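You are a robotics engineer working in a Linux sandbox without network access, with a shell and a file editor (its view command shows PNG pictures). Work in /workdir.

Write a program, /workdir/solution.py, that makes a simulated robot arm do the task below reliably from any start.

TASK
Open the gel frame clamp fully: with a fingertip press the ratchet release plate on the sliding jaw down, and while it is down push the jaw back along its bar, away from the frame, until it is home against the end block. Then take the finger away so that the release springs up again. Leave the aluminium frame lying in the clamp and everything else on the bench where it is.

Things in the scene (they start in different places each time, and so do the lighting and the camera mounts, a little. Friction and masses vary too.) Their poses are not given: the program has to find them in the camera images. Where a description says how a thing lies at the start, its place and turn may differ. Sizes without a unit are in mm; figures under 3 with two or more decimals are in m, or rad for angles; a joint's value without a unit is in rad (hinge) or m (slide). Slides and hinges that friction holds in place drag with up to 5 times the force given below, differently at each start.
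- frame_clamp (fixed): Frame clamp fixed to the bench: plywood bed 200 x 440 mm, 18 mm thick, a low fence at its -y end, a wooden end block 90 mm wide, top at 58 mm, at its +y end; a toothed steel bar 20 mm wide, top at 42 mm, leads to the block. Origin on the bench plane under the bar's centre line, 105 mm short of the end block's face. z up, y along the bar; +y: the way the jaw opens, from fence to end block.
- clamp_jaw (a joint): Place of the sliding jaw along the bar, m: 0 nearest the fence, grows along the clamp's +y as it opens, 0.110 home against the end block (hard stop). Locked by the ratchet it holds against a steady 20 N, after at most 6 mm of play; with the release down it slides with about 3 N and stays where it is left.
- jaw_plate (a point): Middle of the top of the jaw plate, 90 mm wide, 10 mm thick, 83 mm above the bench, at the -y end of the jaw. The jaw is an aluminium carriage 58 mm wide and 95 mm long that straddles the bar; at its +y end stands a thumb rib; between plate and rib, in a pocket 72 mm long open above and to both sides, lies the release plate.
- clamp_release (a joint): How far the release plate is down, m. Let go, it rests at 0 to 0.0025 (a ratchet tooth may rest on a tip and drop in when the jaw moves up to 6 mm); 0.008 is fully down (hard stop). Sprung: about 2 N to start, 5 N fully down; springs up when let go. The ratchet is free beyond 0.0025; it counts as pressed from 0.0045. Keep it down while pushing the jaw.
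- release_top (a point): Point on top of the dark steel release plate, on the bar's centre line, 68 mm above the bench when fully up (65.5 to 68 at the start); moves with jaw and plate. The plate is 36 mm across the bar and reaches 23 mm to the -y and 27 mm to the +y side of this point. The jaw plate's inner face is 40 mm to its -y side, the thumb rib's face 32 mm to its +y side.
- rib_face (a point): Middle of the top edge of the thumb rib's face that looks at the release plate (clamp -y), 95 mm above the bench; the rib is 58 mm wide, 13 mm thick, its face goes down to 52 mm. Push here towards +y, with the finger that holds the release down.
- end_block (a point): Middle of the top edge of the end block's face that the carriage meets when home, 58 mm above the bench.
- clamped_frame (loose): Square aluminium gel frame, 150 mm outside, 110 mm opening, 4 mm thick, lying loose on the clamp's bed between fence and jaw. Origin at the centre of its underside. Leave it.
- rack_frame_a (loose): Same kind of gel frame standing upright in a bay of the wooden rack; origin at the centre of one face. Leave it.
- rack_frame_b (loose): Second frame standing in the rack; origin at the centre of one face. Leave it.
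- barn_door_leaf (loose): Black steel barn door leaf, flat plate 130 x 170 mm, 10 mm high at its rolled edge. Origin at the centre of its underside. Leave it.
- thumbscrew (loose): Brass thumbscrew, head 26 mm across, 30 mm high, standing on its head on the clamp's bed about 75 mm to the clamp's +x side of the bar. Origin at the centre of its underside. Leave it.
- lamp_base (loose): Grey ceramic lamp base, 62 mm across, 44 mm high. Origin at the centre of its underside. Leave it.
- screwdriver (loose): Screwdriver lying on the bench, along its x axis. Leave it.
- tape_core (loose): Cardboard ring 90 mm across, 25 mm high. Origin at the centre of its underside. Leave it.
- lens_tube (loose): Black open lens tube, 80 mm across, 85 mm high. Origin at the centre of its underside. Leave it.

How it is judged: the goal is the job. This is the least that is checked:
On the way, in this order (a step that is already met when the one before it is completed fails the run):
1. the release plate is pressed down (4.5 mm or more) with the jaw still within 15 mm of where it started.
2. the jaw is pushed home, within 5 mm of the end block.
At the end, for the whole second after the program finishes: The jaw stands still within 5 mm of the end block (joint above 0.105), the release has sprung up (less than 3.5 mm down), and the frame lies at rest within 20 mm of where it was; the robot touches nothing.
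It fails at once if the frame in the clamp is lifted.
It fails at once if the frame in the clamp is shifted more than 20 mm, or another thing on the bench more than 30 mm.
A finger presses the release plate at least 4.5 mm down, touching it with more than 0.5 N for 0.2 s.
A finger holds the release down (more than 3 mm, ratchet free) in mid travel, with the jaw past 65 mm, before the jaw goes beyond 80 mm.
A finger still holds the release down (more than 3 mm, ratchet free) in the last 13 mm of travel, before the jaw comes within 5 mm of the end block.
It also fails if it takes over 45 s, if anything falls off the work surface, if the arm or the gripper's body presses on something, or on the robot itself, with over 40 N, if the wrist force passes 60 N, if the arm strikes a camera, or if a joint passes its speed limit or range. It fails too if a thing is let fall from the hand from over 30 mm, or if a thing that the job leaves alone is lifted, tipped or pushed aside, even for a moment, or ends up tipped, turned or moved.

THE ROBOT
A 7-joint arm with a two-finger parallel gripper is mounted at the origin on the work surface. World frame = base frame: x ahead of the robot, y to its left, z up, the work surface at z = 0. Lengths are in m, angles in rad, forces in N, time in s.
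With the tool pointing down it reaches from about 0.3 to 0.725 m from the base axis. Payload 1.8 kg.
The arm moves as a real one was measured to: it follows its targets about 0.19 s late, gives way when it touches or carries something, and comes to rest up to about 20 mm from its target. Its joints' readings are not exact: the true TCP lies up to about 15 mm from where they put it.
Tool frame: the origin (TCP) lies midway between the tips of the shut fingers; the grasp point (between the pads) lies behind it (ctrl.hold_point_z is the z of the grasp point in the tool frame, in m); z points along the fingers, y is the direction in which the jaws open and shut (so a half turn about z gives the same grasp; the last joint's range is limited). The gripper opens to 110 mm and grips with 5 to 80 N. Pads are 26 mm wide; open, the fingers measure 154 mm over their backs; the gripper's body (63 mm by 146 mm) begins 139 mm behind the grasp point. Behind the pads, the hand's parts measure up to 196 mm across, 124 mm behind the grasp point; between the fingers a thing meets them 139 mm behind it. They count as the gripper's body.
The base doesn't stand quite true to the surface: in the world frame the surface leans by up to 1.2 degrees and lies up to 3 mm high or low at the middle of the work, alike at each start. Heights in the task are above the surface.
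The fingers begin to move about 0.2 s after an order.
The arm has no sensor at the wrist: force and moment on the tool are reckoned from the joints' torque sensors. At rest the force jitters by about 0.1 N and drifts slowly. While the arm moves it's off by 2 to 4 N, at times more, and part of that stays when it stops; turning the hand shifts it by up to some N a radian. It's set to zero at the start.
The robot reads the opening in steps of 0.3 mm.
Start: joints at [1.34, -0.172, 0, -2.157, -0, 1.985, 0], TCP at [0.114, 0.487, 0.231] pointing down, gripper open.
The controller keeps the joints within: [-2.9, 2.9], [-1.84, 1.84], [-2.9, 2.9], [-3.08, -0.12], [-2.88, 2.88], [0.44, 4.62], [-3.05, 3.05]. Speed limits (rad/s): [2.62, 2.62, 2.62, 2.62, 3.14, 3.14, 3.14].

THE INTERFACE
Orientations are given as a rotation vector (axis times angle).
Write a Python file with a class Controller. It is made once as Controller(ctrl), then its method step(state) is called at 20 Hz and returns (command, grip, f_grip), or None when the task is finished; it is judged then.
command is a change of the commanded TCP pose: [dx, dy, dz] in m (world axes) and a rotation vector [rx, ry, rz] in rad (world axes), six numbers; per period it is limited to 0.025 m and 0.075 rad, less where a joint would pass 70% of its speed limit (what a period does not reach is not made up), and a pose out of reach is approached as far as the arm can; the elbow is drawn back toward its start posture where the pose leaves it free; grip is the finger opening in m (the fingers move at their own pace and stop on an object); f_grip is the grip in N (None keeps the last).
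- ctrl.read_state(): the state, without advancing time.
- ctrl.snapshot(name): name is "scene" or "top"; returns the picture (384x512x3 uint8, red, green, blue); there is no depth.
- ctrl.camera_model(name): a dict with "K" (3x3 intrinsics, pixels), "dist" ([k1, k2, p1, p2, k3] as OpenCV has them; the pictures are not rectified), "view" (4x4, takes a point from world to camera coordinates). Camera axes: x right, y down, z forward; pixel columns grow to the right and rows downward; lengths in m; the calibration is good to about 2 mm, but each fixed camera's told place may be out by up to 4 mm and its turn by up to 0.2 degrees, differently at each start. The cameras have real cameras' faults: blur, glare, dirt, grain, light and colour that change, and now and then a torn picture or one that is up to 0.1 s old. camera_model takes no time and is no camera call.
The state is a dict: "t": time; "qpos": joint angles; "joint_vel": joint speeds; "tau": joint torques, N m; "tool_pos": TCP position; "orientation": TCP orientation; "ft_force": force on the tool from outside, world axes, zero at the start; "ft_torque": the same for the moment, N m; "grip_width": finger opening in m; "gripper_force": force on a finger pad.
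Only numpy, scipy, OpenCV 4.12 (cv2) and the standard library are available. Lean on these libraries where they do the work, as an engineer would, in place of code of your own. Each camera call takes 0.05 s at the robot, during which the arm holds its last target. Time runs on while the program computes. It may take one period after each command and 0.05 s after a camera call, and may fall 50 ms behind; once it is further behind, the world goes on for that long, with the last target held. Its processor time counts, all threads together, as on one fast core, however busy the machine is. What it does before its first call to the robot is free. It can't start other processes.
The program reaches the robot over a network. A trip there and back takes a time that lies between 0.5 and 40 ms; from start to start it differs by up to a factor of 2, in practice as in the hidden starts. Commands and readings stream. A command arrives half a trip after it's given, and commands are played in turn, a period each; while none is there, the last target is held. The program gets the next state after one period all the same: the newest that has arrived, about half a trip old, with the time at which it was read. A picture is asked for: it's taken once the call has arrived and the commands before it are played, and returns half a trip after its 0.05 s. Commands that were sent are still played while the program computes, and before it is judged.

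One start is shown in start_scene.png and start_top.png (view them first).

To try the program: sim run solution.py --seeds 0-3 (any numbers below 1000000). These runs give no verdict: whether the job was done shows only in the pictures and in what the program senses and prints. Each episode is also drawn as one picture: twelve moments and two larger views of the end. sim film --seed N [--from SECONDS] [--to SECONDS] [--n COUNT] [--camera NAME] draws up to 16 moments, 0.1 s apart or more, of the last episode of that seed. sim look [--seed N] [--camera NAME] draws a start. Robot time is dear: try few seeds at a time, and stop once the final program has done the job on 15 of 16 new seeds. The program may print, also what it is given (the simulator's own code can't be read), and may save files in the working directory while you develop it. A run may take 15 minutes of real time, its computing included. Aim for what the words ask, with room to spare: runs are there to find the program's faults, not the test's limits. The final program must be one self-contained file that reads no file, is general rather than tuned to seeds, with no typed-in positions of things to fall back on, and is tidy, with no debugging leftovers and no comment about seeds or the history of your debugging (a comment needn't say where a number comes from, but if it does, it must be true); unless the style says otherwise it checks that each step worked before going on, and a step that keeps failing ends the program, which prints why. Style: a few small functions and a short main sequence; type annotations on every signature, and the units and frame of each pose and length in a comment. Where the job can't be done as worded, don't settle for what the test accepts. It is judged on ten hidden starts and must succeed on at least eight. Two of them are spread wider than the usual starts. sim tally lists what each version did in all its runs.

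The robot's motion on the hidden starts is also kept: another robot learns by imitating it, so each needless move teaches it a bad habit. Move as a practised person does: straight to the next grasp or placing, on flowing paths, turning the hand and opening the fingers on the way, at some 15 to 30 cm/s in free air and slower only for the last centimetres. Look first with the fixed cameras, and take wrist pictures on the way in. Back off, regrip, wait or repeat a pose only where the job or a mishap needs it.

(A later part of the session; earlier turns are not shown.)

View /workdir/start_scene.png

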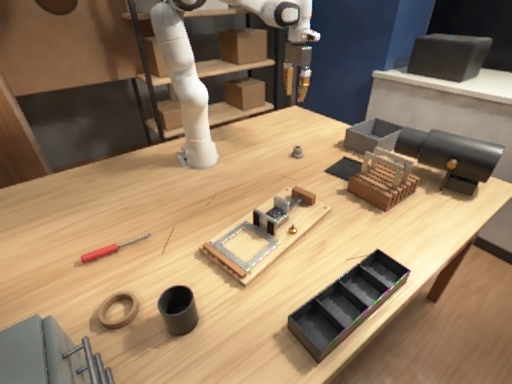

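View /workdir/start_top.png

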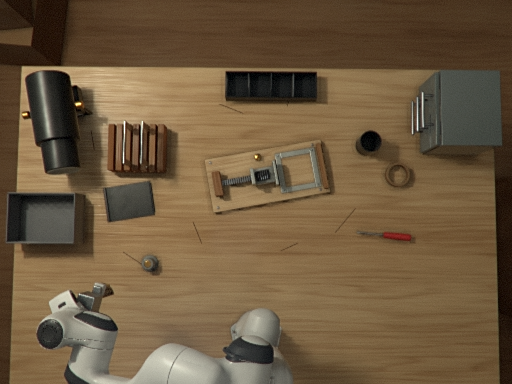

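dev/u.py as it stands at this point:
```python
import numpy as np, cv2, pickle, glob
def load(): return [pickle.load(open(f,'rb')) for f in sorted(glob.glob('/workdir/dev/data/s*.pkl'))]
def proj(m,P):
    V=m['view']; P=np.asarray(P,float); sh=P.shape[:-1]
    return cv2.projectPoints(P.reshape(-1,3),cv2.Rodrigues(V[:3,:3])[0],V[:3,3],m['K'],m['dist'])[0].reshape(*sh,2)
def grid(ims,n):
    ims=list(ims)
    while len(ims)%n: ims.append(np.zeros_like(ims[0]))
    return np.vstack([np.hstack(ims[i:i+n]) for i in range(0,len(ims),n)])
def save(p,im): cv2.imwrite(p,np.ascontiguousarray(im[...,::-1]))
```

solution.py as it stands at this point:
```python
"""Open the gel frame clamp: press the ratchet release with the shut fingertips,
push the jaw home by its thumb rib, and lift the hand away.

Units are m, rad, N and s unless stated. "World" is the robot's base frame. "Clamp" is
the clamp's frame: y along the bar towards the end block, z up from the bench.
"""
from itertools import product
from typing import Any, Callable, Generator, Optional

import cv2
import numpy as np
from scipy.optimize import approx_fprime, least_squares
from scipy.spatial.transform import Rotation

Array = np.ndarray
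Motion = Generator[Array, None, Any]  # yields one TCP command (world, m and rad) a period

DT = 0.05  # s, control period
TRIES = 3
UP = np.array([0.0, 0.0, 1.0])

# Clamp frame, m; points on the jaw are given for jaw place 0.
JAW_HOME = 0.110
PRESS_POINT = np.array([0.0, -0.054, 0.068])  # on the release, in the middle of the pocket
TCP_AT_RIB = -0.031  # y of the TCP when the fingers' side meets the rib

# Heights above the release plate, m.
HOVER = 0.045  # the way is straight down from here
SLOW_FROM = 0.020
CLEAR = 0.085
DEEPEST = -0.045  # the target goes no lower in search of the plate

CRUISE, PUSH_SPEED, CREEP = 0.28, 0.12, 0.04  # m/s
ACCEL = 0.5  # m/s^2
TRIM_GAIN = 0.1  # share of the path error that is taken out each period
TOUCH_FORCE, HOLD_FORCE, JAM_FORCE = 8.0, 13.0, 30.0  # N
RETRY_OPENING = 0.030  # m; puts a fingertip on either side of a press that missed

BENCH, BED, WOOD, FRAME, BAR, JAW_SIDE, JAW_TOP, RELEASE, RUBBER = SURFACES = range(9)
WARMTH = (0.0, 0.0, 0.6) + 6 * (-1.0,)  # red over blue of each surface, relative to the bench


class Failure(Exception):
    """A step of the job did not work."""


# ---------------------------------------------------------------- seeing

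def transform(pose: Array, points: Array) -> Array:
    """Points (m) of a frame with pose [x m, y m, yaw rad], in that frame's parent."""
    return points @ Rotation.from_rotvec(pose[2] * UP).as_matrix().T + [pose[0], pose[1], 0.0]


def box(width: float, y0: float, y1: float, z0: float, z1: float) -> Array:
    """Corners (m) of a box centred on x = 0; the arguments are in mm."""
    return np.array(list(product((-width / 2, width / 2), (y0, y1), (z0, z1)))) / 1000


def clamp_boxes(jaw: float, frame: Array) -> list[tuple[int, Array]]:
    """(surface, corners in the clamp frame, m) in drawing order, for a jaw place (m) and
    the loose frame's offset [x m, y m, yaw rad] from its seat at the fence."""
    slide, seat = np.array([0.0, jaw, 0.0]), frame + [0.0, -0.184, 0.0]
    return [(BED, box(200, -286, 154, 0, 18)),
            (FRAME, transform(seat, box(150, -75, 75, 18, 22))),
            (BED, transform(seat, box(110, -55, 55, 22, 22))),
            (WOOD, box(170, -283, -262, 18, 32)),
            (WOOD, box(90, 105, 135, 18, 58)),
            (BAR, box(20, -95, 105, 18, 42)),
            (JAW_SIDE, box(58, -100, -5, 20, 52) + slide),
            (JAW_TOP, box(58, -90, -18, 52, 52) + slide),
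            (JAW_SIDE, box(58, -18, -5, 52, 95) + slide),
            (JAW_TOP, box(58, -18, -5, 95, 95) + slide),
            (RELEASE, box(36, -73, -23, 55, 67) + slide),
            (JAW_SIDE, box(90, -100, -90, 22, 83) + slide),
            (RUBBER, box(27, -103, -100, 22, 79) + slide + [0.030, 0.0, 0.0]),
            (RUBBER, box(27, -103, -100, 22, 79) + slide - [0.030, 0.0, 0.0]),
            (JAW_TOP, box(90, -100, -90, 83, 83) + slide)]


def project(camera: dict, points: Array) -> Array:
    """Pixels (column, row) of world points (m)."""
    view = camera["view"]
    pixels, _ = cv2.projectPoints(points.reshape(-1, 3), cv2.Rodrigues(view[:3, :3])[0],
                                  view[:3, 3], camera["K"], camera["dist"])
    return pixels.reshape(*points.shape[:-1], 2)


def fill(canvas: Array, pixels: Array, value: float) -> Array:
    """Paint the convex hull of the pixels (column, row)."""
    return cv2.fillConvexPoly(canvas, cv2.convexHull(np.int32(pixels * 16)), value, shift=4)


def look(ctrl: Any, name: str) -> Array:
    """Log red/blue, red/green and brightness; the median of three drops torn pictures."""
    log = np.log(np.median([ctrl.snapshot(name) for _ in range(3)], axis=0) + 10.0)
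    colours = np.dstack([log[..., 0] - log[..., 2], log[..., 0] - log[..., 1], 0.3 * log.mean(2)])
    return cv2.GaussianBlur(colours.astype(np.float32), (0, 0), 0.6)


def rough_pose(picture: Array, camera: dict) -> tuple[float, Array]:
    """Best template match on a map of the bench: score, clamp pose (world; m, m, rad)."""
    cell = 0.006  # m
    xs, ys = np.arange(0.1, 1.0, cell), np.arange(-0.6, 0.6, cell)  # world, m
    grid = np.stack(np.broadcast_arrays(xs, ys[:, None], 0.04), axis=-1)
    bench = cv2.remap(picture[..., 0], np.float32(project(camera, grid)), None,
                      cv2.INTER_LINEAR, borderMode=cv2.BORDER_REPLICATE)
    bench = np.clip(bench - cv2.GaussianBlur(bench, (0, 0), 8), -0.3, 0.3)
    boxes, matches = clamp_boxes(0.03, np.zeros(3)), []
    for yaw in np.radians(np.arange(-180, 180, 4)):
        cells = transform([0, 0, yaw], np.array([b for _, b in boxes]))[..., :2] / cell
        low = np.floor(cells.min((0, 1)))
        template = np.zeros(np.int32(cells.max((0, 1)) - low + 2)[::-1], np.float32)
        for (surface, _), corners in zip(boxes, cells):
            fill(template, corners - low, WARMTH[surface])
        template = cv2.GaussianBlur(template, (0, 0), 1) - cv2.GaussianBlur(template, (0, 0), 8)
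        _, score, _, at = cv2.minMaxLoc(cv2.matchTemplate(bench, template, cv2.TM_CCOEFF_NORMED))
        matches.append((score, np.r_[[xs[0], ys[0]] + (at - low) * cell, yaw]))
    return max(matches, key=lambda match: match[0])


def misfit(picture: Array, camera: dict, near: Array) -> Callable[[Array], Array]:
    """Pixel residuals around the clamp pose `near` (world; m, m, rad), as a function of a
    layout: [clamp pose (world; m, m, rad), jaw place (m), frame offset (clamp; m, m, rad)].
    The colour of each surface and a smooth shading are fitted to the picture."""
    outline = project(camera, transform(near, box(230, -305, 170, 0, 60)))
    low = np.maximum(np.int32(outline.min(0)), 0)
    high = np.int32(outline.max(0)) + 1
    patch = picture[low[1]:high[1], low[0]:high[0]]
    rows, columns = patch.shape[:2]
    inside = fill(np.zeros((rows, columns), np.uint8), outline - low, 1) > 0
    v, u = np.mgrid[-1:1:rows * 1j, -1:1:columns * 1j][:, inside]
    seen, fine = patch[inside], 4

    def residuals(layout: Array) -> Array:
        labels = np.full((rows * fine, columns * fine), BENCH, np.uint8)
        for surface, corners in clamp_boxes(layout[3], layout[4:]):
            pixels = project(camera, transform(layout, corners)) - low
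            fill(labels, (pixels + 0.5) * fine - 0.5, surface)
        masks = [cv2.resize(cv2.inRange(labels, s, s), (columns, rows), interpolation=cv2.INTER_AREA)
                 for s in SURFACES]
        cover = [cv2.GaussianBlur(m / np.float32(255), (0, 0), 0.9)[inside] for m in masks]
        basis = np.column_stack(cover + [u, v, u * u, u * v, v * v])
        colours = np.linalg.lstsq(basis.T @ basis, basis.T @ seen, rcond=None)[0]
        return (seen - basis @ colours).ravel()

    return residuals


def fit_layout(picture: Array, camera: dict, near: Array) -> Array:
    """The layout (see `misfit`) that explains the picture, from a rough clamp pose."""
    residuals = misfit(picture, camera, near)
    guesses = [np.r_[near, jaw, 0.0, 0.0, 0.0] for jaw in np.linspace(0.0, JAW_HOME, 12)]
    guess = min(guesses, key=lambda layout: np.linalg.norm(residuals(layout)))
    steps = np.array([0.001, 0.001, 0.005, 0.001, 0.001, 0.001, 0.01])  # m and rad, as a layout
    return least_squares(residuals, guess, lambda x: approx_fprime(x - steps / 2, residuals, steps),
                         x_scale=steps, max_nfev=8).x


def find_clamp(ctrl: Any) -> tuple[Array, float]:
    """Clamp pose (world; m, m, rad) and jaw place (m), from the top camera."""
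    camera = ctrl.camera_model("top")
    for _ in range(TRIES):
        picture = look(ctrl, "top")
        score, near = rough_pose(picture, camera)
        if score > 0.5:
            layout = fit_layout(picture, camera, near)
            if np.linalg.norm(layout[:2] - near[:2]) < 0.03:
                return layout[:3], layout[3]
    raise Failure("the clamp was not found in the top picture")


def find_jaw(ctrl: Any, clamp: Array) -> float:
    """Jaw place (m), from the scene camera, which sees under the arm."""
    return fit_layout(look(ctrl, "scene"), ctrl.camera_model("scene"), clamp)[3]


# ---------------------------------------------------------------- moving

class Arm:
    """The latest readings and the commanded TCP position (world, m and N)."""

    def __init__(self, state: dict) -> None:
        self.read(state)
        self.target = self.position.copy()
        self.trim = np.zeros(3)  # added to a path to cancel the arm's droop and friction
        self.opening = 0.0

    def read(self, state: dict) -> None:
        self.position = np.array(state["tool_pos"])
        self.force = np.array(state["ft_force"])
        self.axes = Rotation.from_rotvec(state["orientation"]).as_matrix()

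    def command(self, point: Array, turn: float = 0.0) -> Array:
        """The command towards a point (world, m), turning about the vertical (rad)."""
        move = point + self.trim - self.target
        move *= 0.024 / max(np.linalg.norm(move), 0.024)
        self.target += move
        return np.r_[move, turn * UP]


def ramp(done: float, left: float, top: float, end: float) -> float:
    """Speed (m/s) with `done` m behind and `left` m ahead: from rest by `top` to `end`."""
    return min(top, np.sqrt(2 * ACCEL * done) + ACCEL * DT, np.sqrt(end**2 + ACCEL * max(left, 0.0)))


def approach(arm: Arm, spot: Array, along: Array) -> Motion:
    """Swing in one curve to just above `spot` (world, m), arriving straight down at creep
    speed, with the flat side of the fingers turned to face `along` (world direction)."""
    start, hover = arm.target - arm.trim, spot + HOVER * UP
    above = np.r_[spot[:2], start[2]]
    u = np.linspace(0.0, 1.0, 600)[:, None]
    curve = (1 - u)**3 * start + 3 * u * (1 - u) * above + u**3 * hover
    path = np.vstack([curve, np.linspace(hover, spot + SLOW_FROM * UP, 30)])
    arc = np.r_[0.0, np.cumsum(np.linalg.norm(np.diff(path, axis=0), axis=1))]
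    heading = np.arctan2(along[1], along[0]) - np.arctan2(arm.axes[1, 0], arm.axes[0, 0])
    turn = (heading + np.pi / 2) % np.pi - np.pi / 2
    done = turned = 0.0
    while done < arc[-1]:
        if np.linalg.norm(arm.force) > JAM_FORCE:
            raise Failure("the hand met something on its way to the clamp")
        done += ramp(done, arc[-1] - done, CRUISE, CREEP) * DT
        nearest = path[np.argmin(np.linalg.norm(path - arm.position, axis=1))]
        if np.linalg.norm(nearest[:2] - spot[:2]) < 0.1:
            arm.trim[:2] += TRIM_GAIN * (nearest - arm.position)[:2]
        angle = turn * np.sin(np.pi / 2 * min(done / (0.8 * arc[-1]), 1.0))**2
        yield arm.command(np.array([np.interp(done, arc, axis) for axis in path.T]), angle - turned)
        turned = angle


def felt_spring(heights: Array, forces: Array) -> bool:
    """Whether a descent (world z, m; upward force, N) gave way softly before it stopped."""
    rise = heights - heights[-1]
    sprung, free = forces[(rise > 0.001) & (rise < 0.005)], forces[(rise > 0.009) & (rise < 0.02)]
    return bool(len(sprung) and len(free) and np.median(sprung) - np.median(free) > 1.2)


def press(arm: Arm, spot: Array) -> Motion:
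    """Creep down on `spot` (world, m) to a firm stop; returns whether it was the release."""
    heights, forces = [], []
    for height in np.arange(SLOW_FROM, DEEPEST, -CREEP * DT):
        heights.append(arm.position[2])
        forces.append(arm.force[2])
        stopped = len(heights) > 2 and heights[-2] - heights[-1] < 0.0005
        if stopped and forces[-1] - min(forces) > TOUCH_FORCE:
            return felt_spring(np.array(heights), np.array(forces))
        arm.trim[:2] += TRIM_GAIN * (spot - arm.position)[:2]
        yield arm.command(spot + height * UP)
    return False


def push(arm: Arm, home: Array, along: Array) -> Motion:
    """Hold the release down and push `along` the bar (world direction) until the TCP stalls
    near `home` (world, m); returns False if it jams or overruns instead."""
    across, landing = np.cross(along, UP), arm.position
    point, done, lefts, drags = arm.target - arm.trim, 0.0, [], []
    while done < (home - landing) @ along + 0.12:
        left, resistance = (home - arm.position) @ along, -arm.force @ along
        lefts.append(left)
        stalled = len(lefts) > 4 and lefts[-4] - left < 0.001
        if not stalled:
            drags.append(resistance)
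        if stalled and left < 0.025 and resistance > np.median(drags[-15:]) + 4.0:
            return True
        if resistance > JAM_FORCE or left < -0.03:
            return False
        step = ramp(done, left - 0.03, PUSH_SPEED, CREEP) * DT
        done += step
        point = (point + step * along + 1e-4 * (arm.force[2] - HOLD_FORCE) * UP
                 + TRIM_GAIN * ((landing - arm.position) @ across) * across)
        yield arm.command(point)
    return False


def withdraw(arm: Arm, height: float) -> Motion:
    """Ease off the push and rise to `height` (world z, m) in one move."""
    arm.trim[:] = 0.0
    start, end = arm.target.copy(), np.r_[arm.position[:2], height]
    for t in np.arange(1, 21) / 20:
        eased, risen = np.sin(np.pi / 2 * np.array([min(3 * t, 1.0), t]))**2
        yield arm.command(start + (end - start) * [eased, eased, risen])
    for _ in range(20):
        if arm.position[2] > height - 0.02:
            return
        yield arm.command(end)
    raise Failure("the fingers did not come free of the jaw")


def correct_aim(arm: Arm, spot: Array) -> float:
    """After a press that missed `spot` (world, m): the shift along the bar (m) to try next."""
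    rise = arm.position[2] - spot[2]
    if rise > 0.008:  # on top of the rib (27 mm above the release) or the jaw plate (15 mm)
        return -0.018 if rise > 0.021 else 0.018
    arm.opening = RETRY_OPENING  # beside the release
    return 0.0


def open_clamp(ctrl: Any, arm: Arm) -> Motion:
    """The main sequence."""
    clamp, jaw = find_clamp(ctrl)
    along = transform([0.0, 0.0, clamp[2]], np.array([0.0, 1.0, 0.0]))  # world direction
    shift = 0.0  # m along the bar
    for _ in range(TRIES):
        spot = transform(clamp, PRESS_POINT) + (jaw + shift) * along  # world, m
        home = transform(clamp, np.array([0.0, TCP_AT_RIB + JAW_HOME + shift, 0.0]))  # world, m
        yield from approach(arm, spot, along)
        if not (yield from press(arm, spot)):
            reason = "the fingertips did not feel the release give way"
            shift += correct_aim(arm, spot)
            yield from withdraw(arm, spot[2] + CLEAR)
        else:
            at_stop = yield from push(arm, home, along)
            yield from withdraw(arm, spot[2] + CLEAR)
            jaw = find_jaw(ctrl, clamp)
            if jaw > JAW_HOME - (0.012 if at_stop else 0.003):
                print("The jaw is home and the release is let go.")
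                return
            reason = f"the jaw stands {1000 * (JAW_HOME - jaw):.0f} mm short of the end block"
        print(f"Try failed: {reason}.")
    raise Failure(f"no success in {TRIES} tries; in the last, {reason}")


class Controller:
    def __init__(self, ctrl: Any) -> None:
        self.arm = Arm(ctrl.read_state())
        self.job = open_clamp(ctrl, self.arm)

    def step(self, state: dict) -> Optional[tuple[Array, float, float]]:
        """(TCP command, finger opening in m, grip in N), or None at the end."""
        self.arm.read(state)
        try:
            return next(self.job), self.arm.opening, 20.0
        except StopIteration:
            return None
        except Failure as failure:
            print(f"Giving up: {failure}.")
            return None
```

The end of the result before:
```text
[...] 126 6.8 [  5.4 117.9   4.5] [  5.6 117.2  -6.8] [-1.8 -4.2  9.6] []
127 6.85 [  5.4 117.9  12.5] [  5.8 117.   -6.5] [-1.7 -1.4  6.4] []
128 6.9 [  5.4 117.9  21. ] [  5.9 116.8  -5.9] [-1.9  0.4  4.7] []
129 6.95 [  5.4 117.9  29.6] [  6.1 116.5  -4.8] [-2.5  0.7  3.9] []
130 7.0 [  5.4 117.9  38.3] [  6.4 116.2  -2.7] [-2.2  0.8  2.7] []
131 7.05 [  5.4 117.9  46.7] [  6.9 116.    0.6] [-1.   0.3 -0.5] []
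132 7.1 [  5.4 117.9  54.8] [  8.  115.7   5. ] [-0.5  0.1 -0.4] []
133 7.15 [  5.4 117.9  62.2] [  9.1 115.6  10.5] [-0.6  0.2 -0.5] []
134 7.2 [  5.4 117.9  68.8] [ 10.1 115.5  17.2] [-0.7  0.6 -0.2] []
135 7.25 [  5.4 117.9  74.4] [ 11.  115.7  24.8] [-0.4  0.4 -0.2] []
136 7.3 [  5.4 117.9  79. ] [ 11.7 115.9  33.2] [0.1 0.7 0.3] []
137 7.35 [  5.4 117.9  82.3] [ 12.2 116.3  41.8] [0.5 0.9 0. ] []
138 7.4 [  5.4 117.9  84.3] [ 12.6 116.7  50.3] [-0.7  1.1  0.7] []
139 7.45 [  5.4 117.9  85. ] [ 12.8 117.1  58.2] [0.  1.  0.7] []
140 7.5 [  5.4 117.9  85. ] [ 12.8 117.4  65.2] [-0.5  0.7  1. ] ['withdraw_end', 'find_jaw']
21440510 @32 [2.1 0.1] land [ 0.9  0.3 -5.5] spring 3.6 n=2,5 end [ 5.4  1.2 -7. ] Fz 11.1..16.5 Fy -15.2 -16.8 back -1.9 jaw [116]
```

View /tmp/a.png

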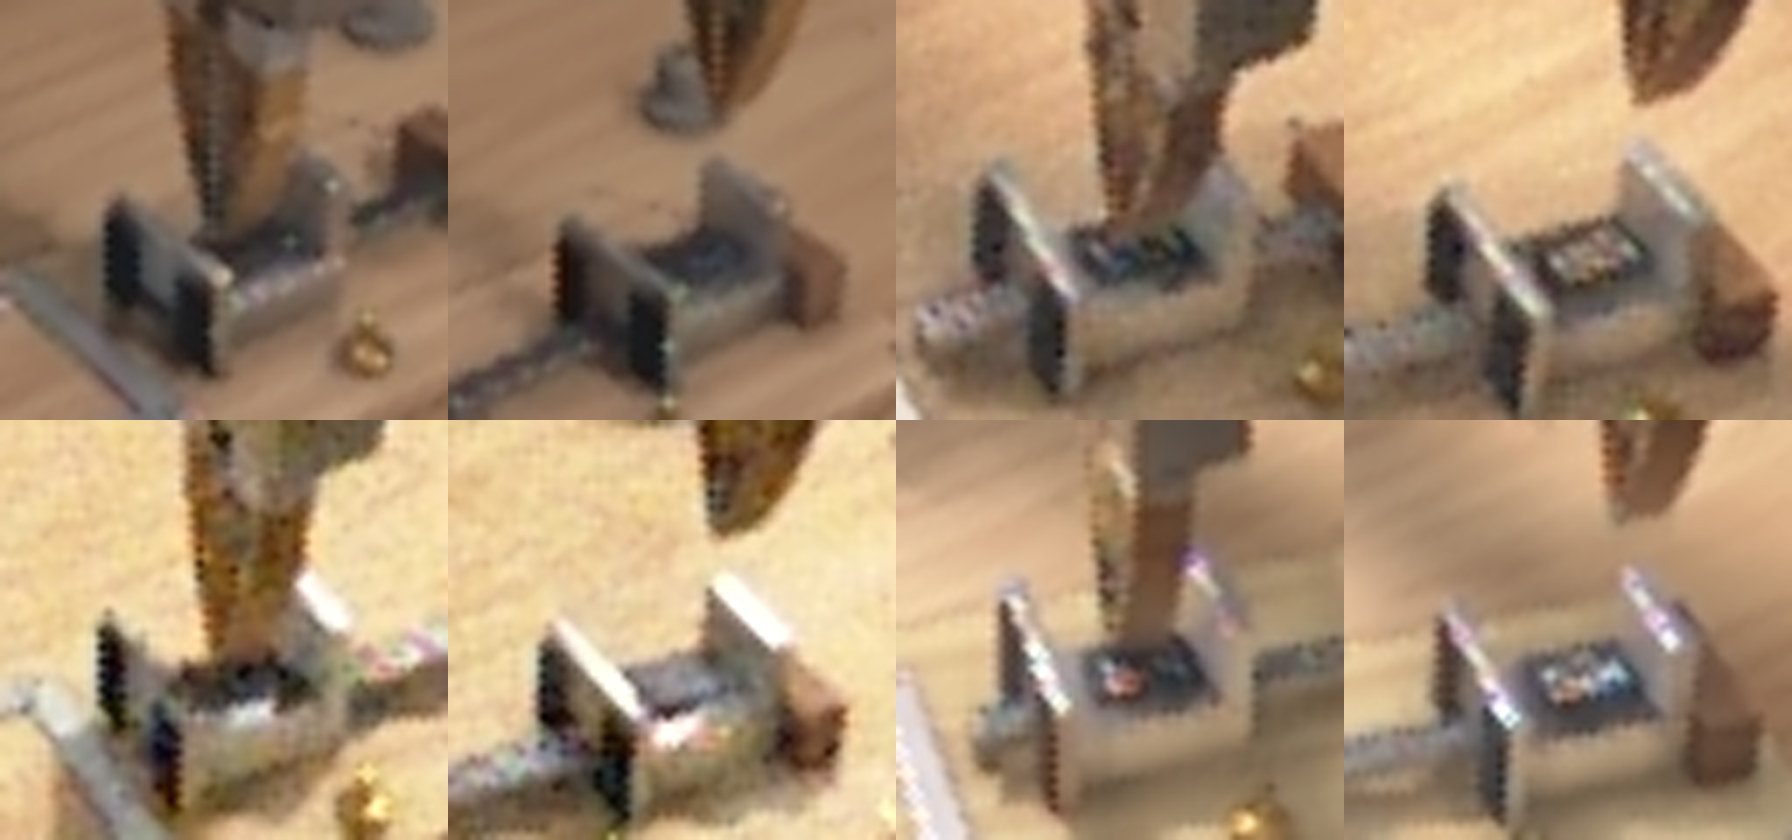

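```bash
cd /workdir; sim film --seed 4 --from 4.4 --to 5.4 --n 4 --camera foo; sim film --seed 4 --from 4.6 --to 5.2 --n 2; cd dev; cat > ov.py <<'E'
from u import *
import sys; sys.path.insert(0,'..'); import solution as S
from scipy.spatial.transform import Rotation
ims=[]
for f in sys.argv[1:]:
    L=pickle.load(open(f,'rb')); ev=L['ev']; p,q=[e[3] for e in ev if e[0]=='find_clamp'][0]; cam=L['cams']['scene']
    st,im=L['extra'][0]; R=Rotation.from_rotvec(st['orientation']).as_matrix()
    c=proj(cam,st['tool_pos']).astype(int)-[30,66]; Z=9
    z=cv2.resize(im[c[1]:c[1]+84,c[0]:c[0]+56],None,fx=Z,fy=Z,interpolation=cv2.INTER_CUBIC)
    z=np.uint8(255*(z/255)**.7); ims.append(z.copy())
    px=lambda P:np.int32((proj(cam,P)-c+.5)*Z)
    cv2.polylines(z,[cv2.convexHull(px(S.transform(p,S.box(36,-73,-23,60,60)+[0,q,0])))],True,(0,255,0))
    cv2.polylines(z,[cv2.convexHull(px(S.transform(p,S.box(90,-100,-90,83,83)+[0,q,0])))],True,(0,255,0))
    cv2.polylines(z,[cv2.convexHull(px(S.transform(p,S.box(58,-18,-5,95,95)+[0,q,0])))],True,(0,255,0))
    cv2.polylines(z,[cv2.convexHull(px(S.box(63,-73,73,-158,-158)@R.T+st['tool_pos']))],True,(0,255,255))
    cv2.circle(z,tuple(px(st['tool_pos'])),3,(0,255,255),-1); ims.append(z)
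save('/tmp/a.png',grid(ims[::2]+ims[1::2],4))
E
python3 ov.py logs/r*.pkl; ls ../pics
```

View /tmp/a.png

```text
picture: /workdir/pics/part_0_4.png
film_14_2.png
film_14_3.png
film_18_4.png
film_18_5.png
film_18_6.png
film_18_7.png
look_1.png
look_2.png
look_3.png
look_4.png
part_0_4.png
refused: cameras: scene, top
```

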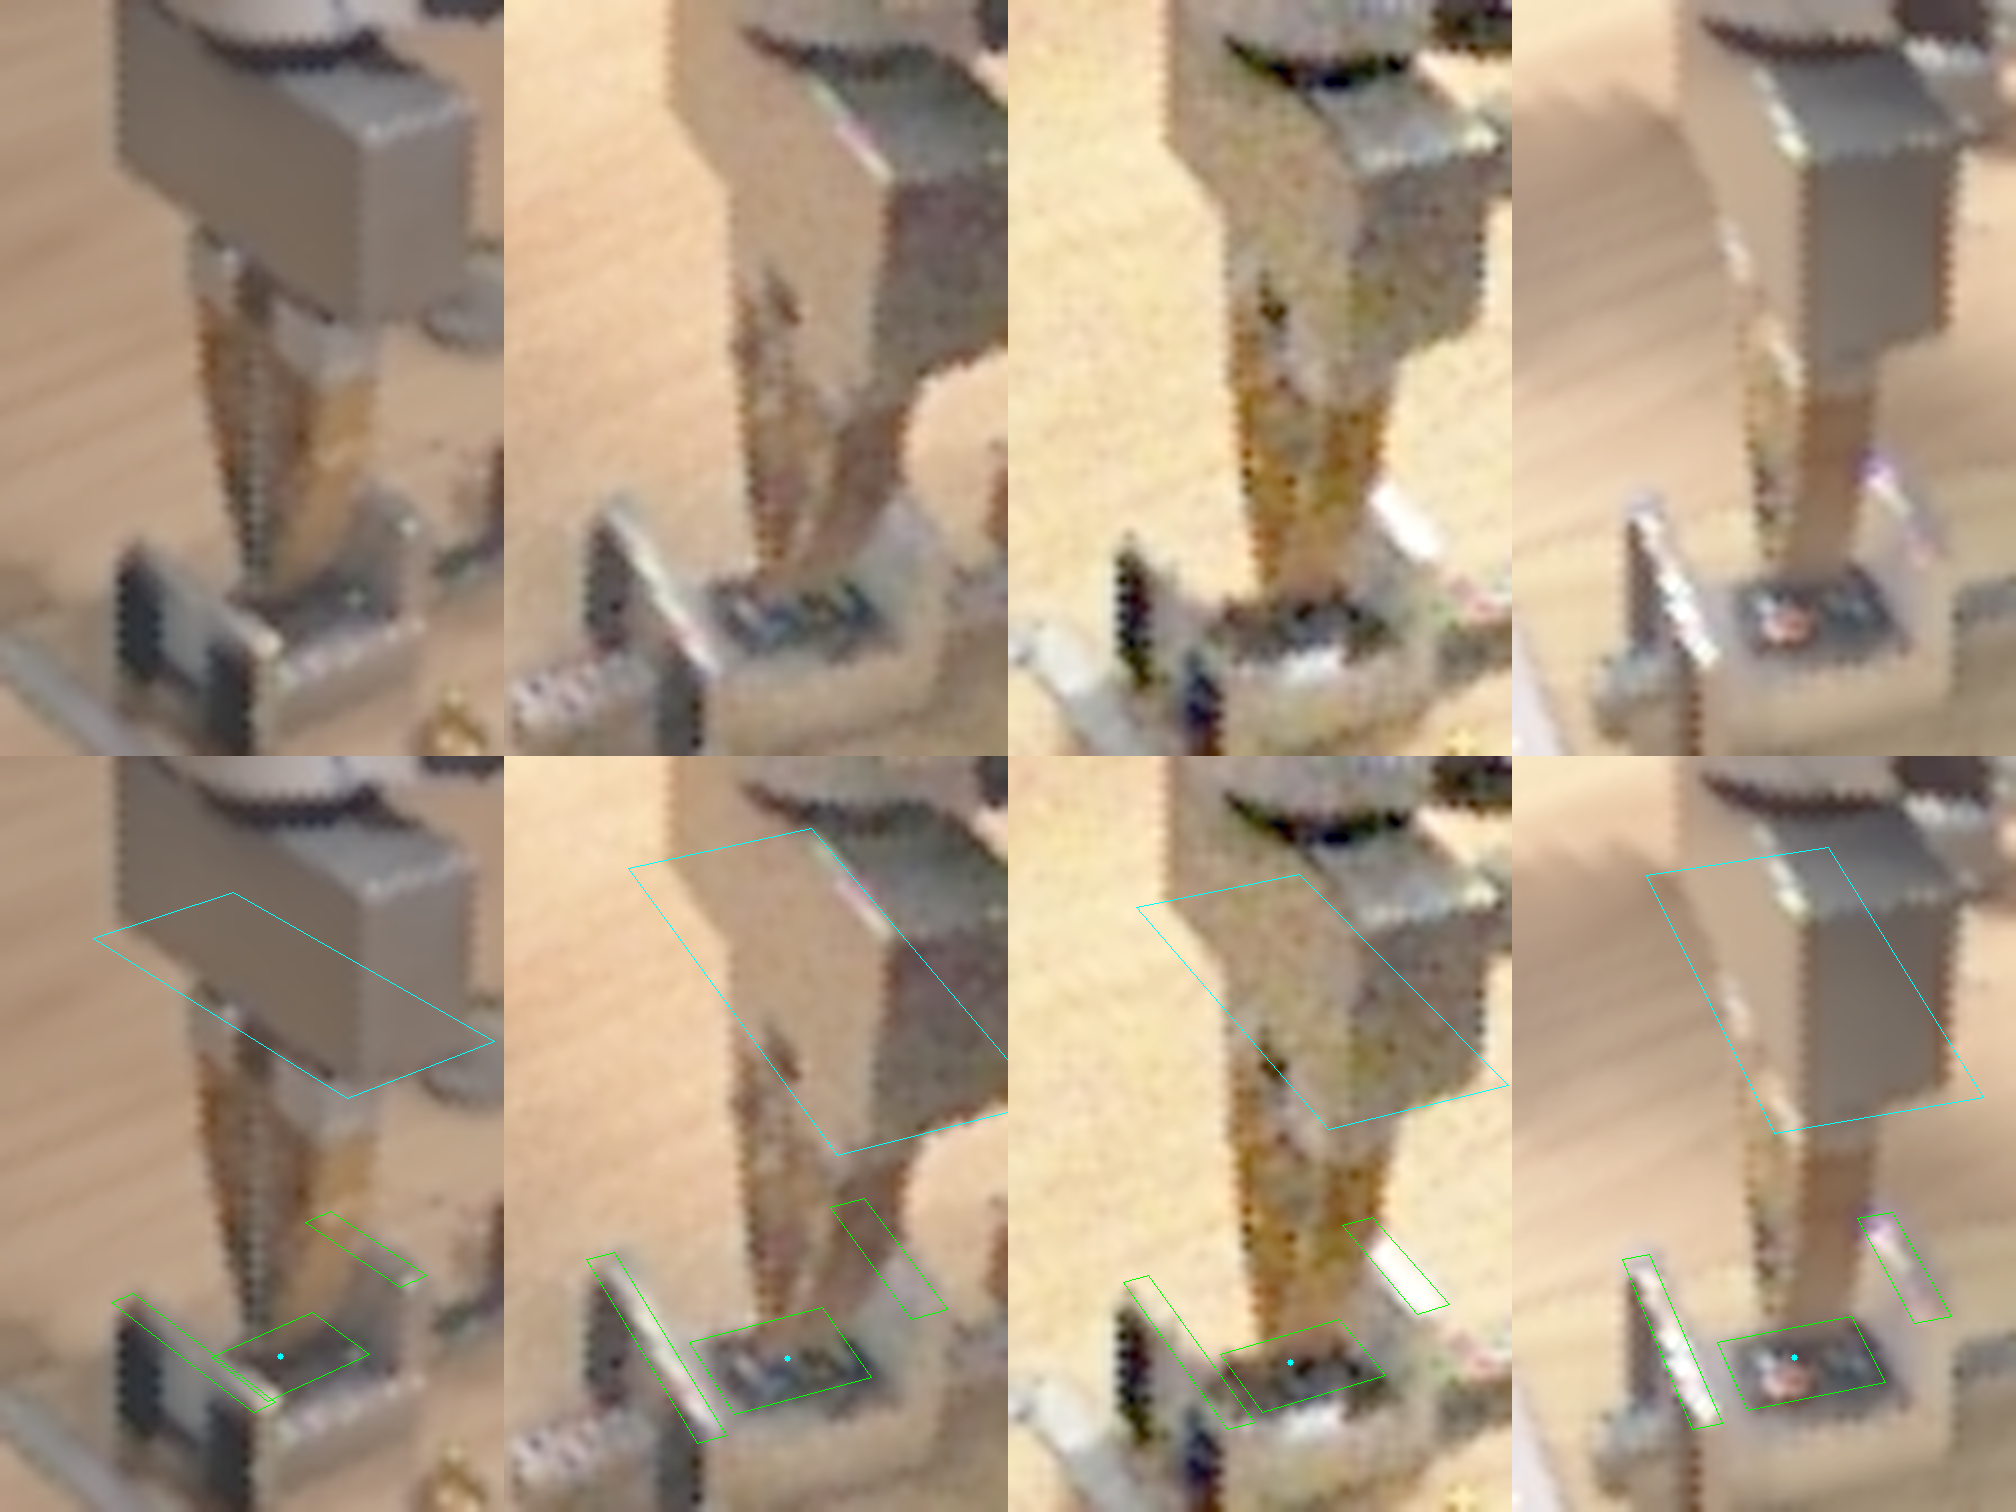

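```bash
cd /workdir/dev; python3 -c "
from u import *
a=cv2.imread('../pics/part_0_4.png'); print(a.shape)
ims=[]
for f in sorted(glob.glob('logs/r*.pkl')):
    L=pickle.load(open(f,'rb')); cam=L['cams']['scene']; st=L['log'][-1][0]
    for st,im in ((st,[im for n,im in L['pics'] if n=='scene'][0]),L['extra'][0]):
        c=proj(cam,st['tool_pos']).astype(int)-[20,24]; Z=12
        z=cv2.resize(im[c[1]:c[1]+40,c[0]:c[0]+40],None,fx=Z,fy=Z,interpolation=cv2.INTER_CUBIC)
        cv2.circle(z,tuple(np.int32((proj(cam,st['tool_pos'])-c+.5)*Z)),3,(0,255,255),-1); ims.append(z)
save('/tmp/a.png',grid(ims[::2]+ims[1::2],4))
"
```

View /workdir/pics/part_0_4.png

```text
(450, 1200, 3)
```

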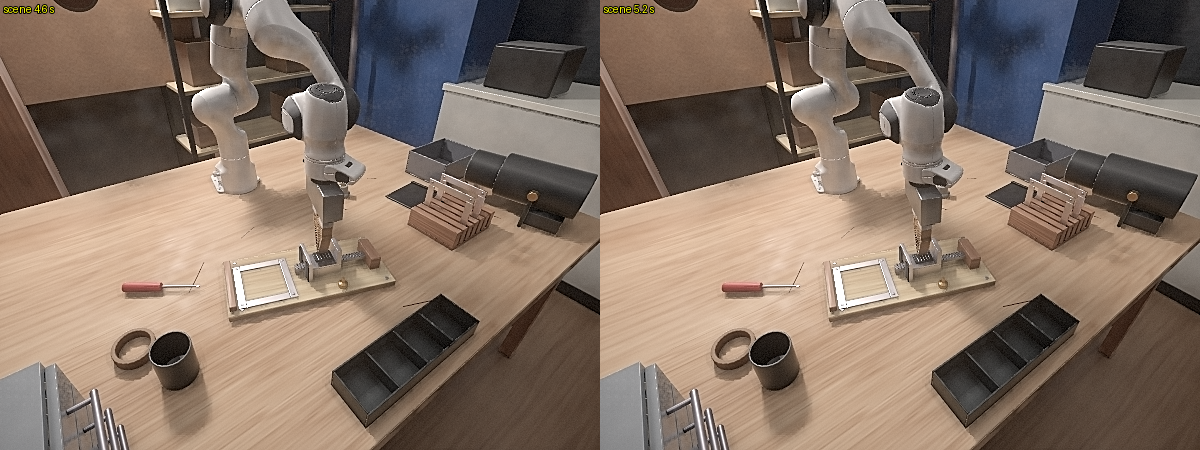

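View /tmp/a.png

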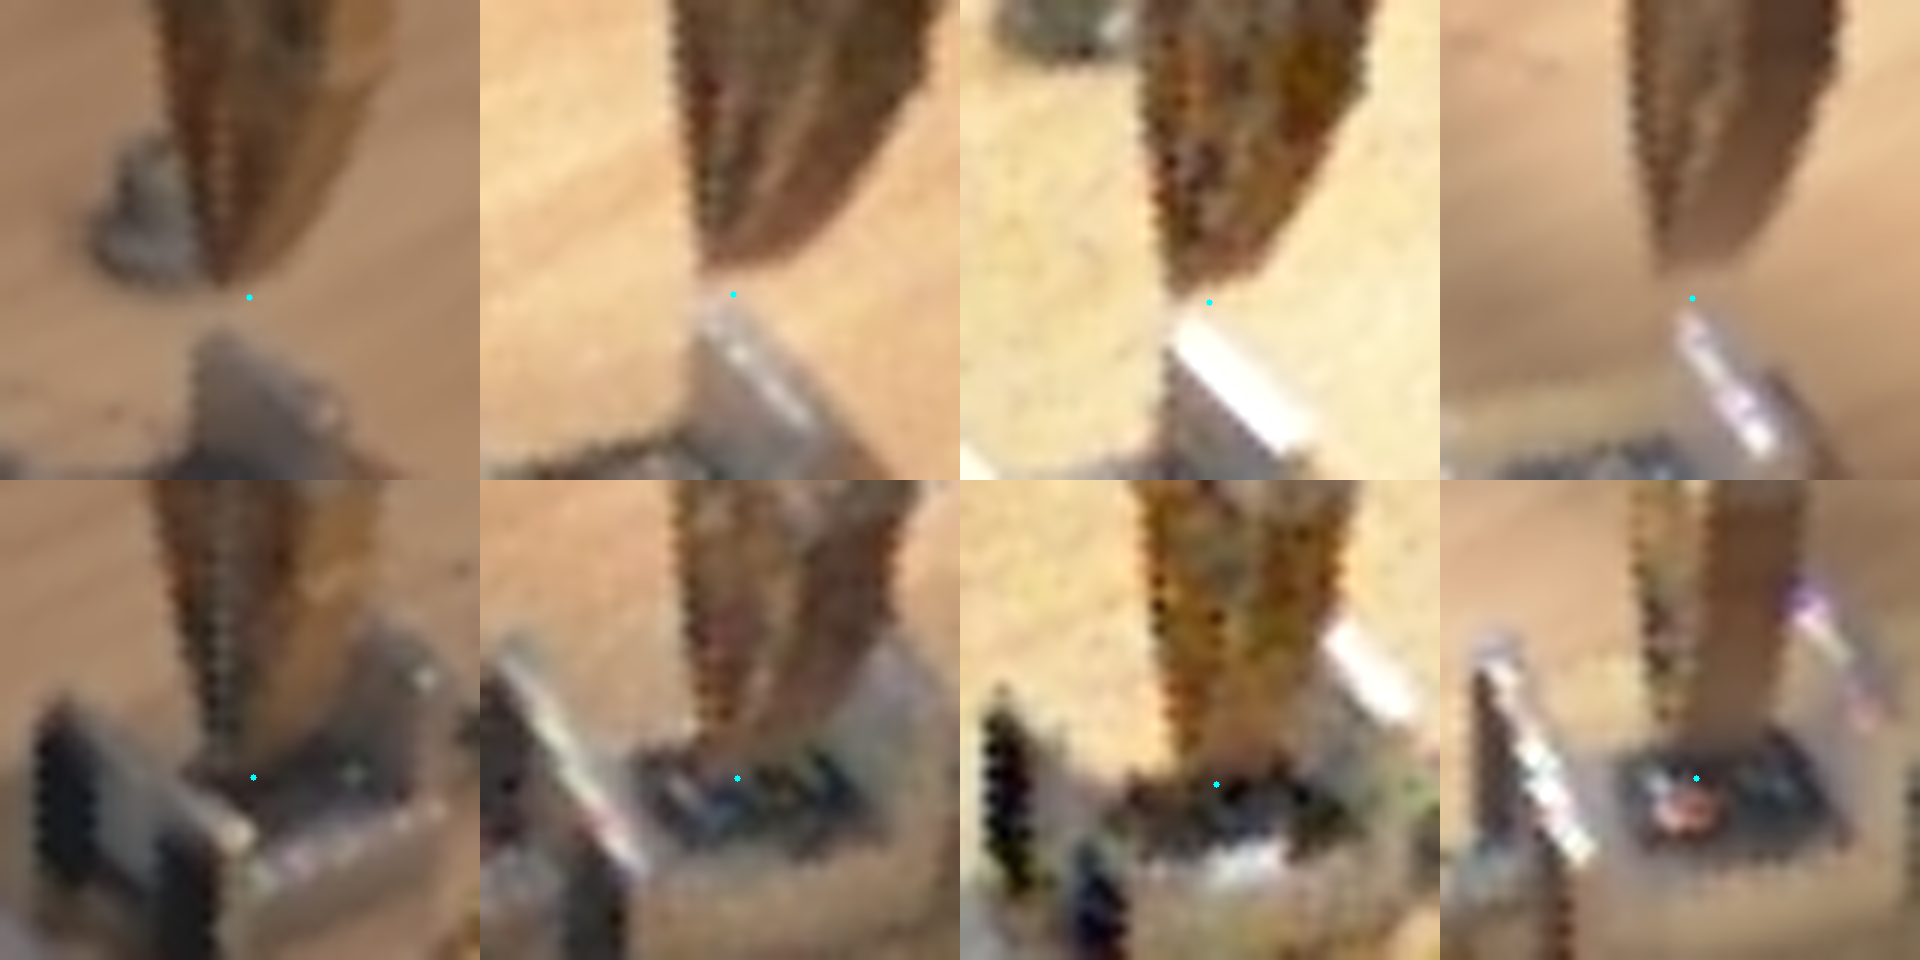

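```bash
cd /workdir/dev; cat > edge_tail.py <<'E'

def open_clamp(ctrl, arm):
    clamp, jaw = find_clamp(ctrl)
    along = transform([0.0, 0.0, clamp[2]], np.array([0.0, 1.0, 0.0])); across=np.cross(along,UP)
    spot = transform(clamp, PRESS_POINT) + jaw * along
    out=[]
    for sgn in (-1,1):
        yield from approach(arm, spot, along)
        ok = yield from press(arm, spot)
        z0=arm.position[2]; pt=arm.target-arm.trim; tr=[]
        for i in range(70):
            pt=pt+sgn*0.0015*across; yield arm.command(pt)
            tr.append((round((arm.position-spot)@across*1e3,1),round((arm.position[2]-z0)*1e3,1)))
            if arm.position[2]<z0-0.004 or abs(tr[-1][0])>40: break
        print(sgn,ok,round((z0-spot[2])*1e3,1),[(float(a),float(b)) for a,b in tr[-7:]])
        yield from withdraw(arm, spot[2]+CLEAR)
    print(clamp.round(3))
E
cat ../solution.py edge_tail.py > edge.py; cd ..; sim run dev/edge.py --seeds 4-7
```

```text
seed 4: ran (13.37 s, 0.23 s of it while the program computed)
  peaks (forces smoothed over 0.04 s; joint_speed as a share of its limit): {'wrist_N': 16.23, 'joint_speed': 0.26}
  printed:
    -1 True -3.1 [(-0.8, -0.1), (-1.9, -0.1), (-3.1, -0.2), (-4.5, -0.2), (-6.5, -0.4), (-9.8, -1.3), (-16.9, -5.1)]
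    1 True -3.0 [(24.1, 0.2), (25.6, 0.2), (27.1, 0.3), (29.1, 0.3), (31.2, -0.4), (35.7, -1.4), (38.2, -4.1)]
    [ 0.591 -0.02  -0.349]
seed 5: ran (13.23 s, 0.18 s of it while the program computed)
  peaks (forces smoothed over 0.04 s; joint_speed as a share of its limit): {'wrist_N': 16.09, 'joint_speed': 0.24}
  printed:
    -1 True -3.8 [(-3.7, -0.2), (-5.1, -0.2), (-6.6, -0.3), (-8.1, -0.3), (-10.0, -0.5), (-13.3, -1.4), (-20.4, -5.1)]
    1 True -3.7 [(21.7, 0.2), (23.2, 0.2), (24.9, 0.2), (27.0, -0.3), (31.0, -1.0), (34.1, -3.0), (35.3, -6.6)]
    [ 0.541  0.018 -0.197]
seed 6: ran (13.19 s, 0.19 s of it while the program computed)
  peaks (forces smoothed over 0.04 s; joint_speed as a share of its limit): {'wrist_N': 15.36, 'joint_speed': 0.26}
  printed:
    -1 True -2.3 [(-4.7, -0.3), (-6.3, -0.3), (-7.8, -0.4), (-9.4, -0.4), (-12.0, -1.0), (-17.2, -2.9), (-24.1, -7.4)]
    1 True -2.3 [(19.8, 0.0), (21.3, 0.1), (22.8, 0.1), (25.1, 0.1), (28.3, -0.6), (32.2, -2.0), (34.3, -5.2)]
    [ 0.661 -0.023 -0.298]
seed 7: ran (13.25 s, 0.25 s of it while the program computed)
  peaks (forces smoothed over 0.04 s; joint_speed as a share of its limit): {'wrist_N': 18.58, 'joint_speed': 0.23}
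  printed:
    -1 True -5.5 [(-4.4, -0.1), (-5.7, -0.1), (-7.2, -0.1), (-8.7, -0.1), (-10.6, -0.3), (-13.5, -1.2), (-21.0, -4.9)]
    1 True -5.2 [(20.4, 0.0), (22.0, 0.0), (23.6, 0.0), (25.7, -0.2), (28.9, -0.8), (33.2, -2.2), (34.9, -5.4)]
    [ 0.469  0.064 -0.04 ]
seed 4 drawn, picture: /workdir/pics/film_22_4.png
seed 5 drawn, picture: /workdir/pics/film_22_5.png
seed 6 drawn, picture: /workdir/pics/film_22_6.png
seed 7 drawn, picture: /workdir/pics/film_22_7.png
4 run
```

```bash
cd /workdir; python3 - <<'E'
s=open('solution.py').read()
def rep(a,b):
    global s
    assert s.count(a)==1,a
    s=s.replace(a,b)
rep("press the ratchet release with the shut fingertips,","press the ratchet release with the fingertips,")
rep("DEEPEST = -0.045  # the target goes no lower in search of the plate","DEEPEST = -0.028  # the TCP goes no lower in search of the plate")
rep('''RETRY_OPENING = 0.030  # m; puts a fingertip on either side of a press that missed
''','''GRIP_FORCE = 40.0  # N

# The fingertips are pointed. Held this far apart (m) across the 36 mm release plate, at
# least one lands on it while arm and camera together err by less than 28 mm.
OPENING = 0.020
RETRY_STEP = 0.018  # m, shift of the aim after a missed press
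''')
rep("        self.opening = 0.0\n","")
rep("self.arm.opening, 20.0","OPENING, GRIP_FORCE")
rep("transform([0, 0, yaw], np.array","transform(yaw * UP, np.array")
rep('''    heights, forces = [], []
    for height in np.arange(SLOW_FROM, DEEPEST, -CREEP * DT):
        heights''','''    heights, forces = [], []
    for height in np.arange(SLOW_FROM - CREEP * DT, 2 * DEEPEST, -CREEP * DT):
        if arm.position[2] < spot[2] + DEEPEST:
            break
        heights''')
rep('''    """Ease off the push and rise to `height` (world z, m) in one move."""
    arm.trim[:] = 0.0
    start, end = arm.target.copy(), np.r_[arm.position[:2], height]
''','''    """Ease off the push and rise to `height` (world z, m) in one move. A little of the push
    is kept, so that the fingertips do not drag the jaw back as they leave."""
    arm.trim[:] = 0.0
    start = arm.target.copy()
    end = np.r_[(0.85 * arm.position + 0.15 * start)[:2], height]
''')
i=s.index("def correct_aim"); j=s.index("class Controller")
s=s[:i]+'''def correct_aim(shift: Array, rise: float) -> Array:
    """The next shift of the aim (clamp frame, m), after a press with `shift` that missed and
    stopped `rise` m above the release plate. A second miss of a kind tries the other side."""
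    across, along, _ = shift
    if rise < 0.008:  # beside the release
        across = -across or RETRY_STEP
    else:  # on the rib (27 mm above the release) or the jaw plate (15 mm)
        along = -along or (-RETRY_STEP if rise > 0.021 else RETRY_STEP)
    return np.array([across, along, 0.0])


def open_clamp(ctrl: Any, arm: Arm) -> Motion:
    """The main sequence."""
    clamp, jaw = find_clamp(ctrl)
    along = transform(clamp[2] * UP, np.array([0.0, 1.0, 0.0]))  # world direction of the bar
    shift = np.zeros(3)  # clamp frame, m
    for _ in range(TRIES):
        spot = transform(clamp, PRESS_POINT + shift) + jaw * along  # world, m
        home = transform(clamp, TCP_AT_RIB + shift) + JAW_HOME * along  # world, m
        yield from approach(arm, spot, along)
        if (yield from press(arm, spot)):
            at_stop = yield from push(arm, home, along)
            yield from withdraw(arm, spot[2] + CLEAR)
            jaw = find_jaw(ctrl, clamp)
            if jaw > JAW_HOME - (0.012 if at_stop else 0.003):
                print("The jaw is home and the release is let go.")
                return
            print(f"The jaw stands {1000 * (JAW_HOME - jaw):.0f} mm short of the end block.")
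        else:
            print("The fingertips did not feel the release give way.")
            shift = correct_aim(shift, arm.position[2] - spot[2])
            yield from withdraw(arm, spot[2] + CLEAR)
    raise Failure(f"the clamp is not open after {TRIES} tries")


'''+s[j:]
rep("TCP_AT_RIB = -0.031  # y of the TCP when the fingers' side meets the rib","TCP_AT_RIB = np.array([0.0, -0.031, 0.060])  # release down, side of the fingers on the rib")
rep('''    return fit_layout(look(ctrl, "scene"), ctrl.camera_model("scene"), clamp)[3]''','''    layout = fit_layout(look(ctrl, "scene"), ctrl.camera_model("scene"), clamp)
    return max(layout[3], 0.0)''')
rep('''    """Jaw place (m), from the scene camera, which sees under the arm."""''','''    """Jaw place (m) at a clamp pose (world; m, m, rad); the scene camera sees under the arm."""''')
open('solution.py','w').write(s)
E
cd dev; mkdir -p old; mv logs/r* old/
mk(){ (cat ../solution.py; echo SNAP=True; cat <<E
_fc=find_clamp
def find_clamp(c):
    p,q=_fc(c); return np.r_[transform(p,np.array([$2,$3,0.]))[:2],p[2]],q
E
cat wrap.py) > $1.py; }
mk inj_rib 0 0.030; mk inj_plate 0 -0.030; mk inj_side -0.027 0; mk inj_edge -0.012 0
cd ..; sim run dev/inj_rib.py --seeds 5; sim run dev/inj_plate.py --seeds 6; sim run dev/inj_side.py --seeds 7;  sim run dev/inj_edge.py --seeds 4; cd dev; python3 ana.py logs/r* 2>/dev/null
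```

View /tmp/a.png

```text
seed 5: ran (15.36 s, 0.6 s of it while the program computed)
  peaks (forces smoothed over 0.04 s; joint_speed as a share of its limit): {'wrist_N': 22.18, 'joint_speed': 0.24}
  printed:
    The fingertips did not feel the release give way.
    The jaw stands 27 mm short of the end block.
    The jaw stands 29 mm short of the end block.
    Giving up: the clamp is not open after 3 tries.
    r21460048 [ 0.547  0.048 -0.197] 0.005 [('press_end', 3.7, False), ('press_end', 6.5, True), ('push_end', 8.3, True), ('find_jaw', 9.3, np.float64(0.08295985958985175)), ('press_end', 11.7, True), ('push_end', 12.6, True), ('find_jaw', 13.6, np.float64(0.08133857579259425))]
seed 5 drawn, picture: /workdir/pics/film_23_5.png
1 run
seed 6: ran (17.24 s, 0.47 s of it while the program computed)
  peaks (forces smoothed over 0.04 s; joint_speed as a share of its limit): {'wrist_N': 17.3, 'joint_speed': 0.27}
  printed:
    The jaw stands 110 mm short of the end block.
    The fingertips did not feel the release give way.
    The fingertips did not feel the release give way.
    Giving up: the clamp is not open after 3 tries.
    r21461805 [ 0.652 -0.052 -0.298] 0.05 [('press_end', 5.1, True), ('push_end', 7.5, True), ('find_jaw', 8.6, 0.0), ('press_end', 11.9, False), ('press_end', 14.9, False)]
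seed 6 drawn, picture: /workdir/pics/film_24_6.png
1 run
seed 7: ran (9.19 s, 0.44 s of it while the program computed)
  peaks (forces smoothed over 0.04 s; joint_speed as a share of its limit): {'wrist_N': 21.52, 'joint_speed': 0.23}
  printed:
    The jaw is home and the release is let go.
    r21463065 [ 0.442  0.065 -0.04 ] 0.016 [('press_end', 4.6, True), ('push_end', 6.5, True), ('find_jaw', 7.5, np.float64(0.1134032226663083))]
seed 7 drawn, picture: /workdir/pics/film_25_7.png
1 run
seed 4: ran (9.54 s, 0.46 s of it while the program computed)
  peaks (forces smoothed over 0.04 s; joint_speed as a share of its limit): {'wrist_N': 20.22, 'joint_speed': 0.26}
  printed:
    The jaw is home and the release is let go.
    r21464080 [ 0.58  -0.016 -0.349] 0.03 [('press_end', 4.9, True), ('push_end', 6.7, True), ('find_jaw', 7.8, np.float64(0.10882529640686078))]
seed 4 drawn, picture: /workdir/pics/film_26_4.png
1 run
21460048 @32 [5.1 2.7] land [ 5.7  3.2 30.2] spring nan n=1,0 end [  0.9 -31.3  -5.6] Fz -1.3..14.6 Fy -16.9 -18.1 back -37.3 jaw [83, 81]
21461805 @32 [-0.1  3.8] land [ 5.6  5.6 -2.9] spring 3.7 n=3,7 end [ 7.7 28.5 -3.3] Fz 8.9..14.7 Fy -11.3 -12.5 back -161.5 jaw [0]
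21463065 @32 [ 1.3 -0.7] land [ -4.2   1.1 -13.2] spring 4.3 n=3,5 end [ -2.    1.7 -15.2] Fz 10.9..17.1 Fy -14.1 -16.6 back -0.7 jaw [113]
21464080 @32 [3.5 3.8] land [ 2.   2.6 -3.3] spring 3.6 n=5,7 end [ 1.9 -0.6 -4.3] Fz 8.8..15.9 Fy -14.0 -15.2 back -1.0 jaw [109]
```

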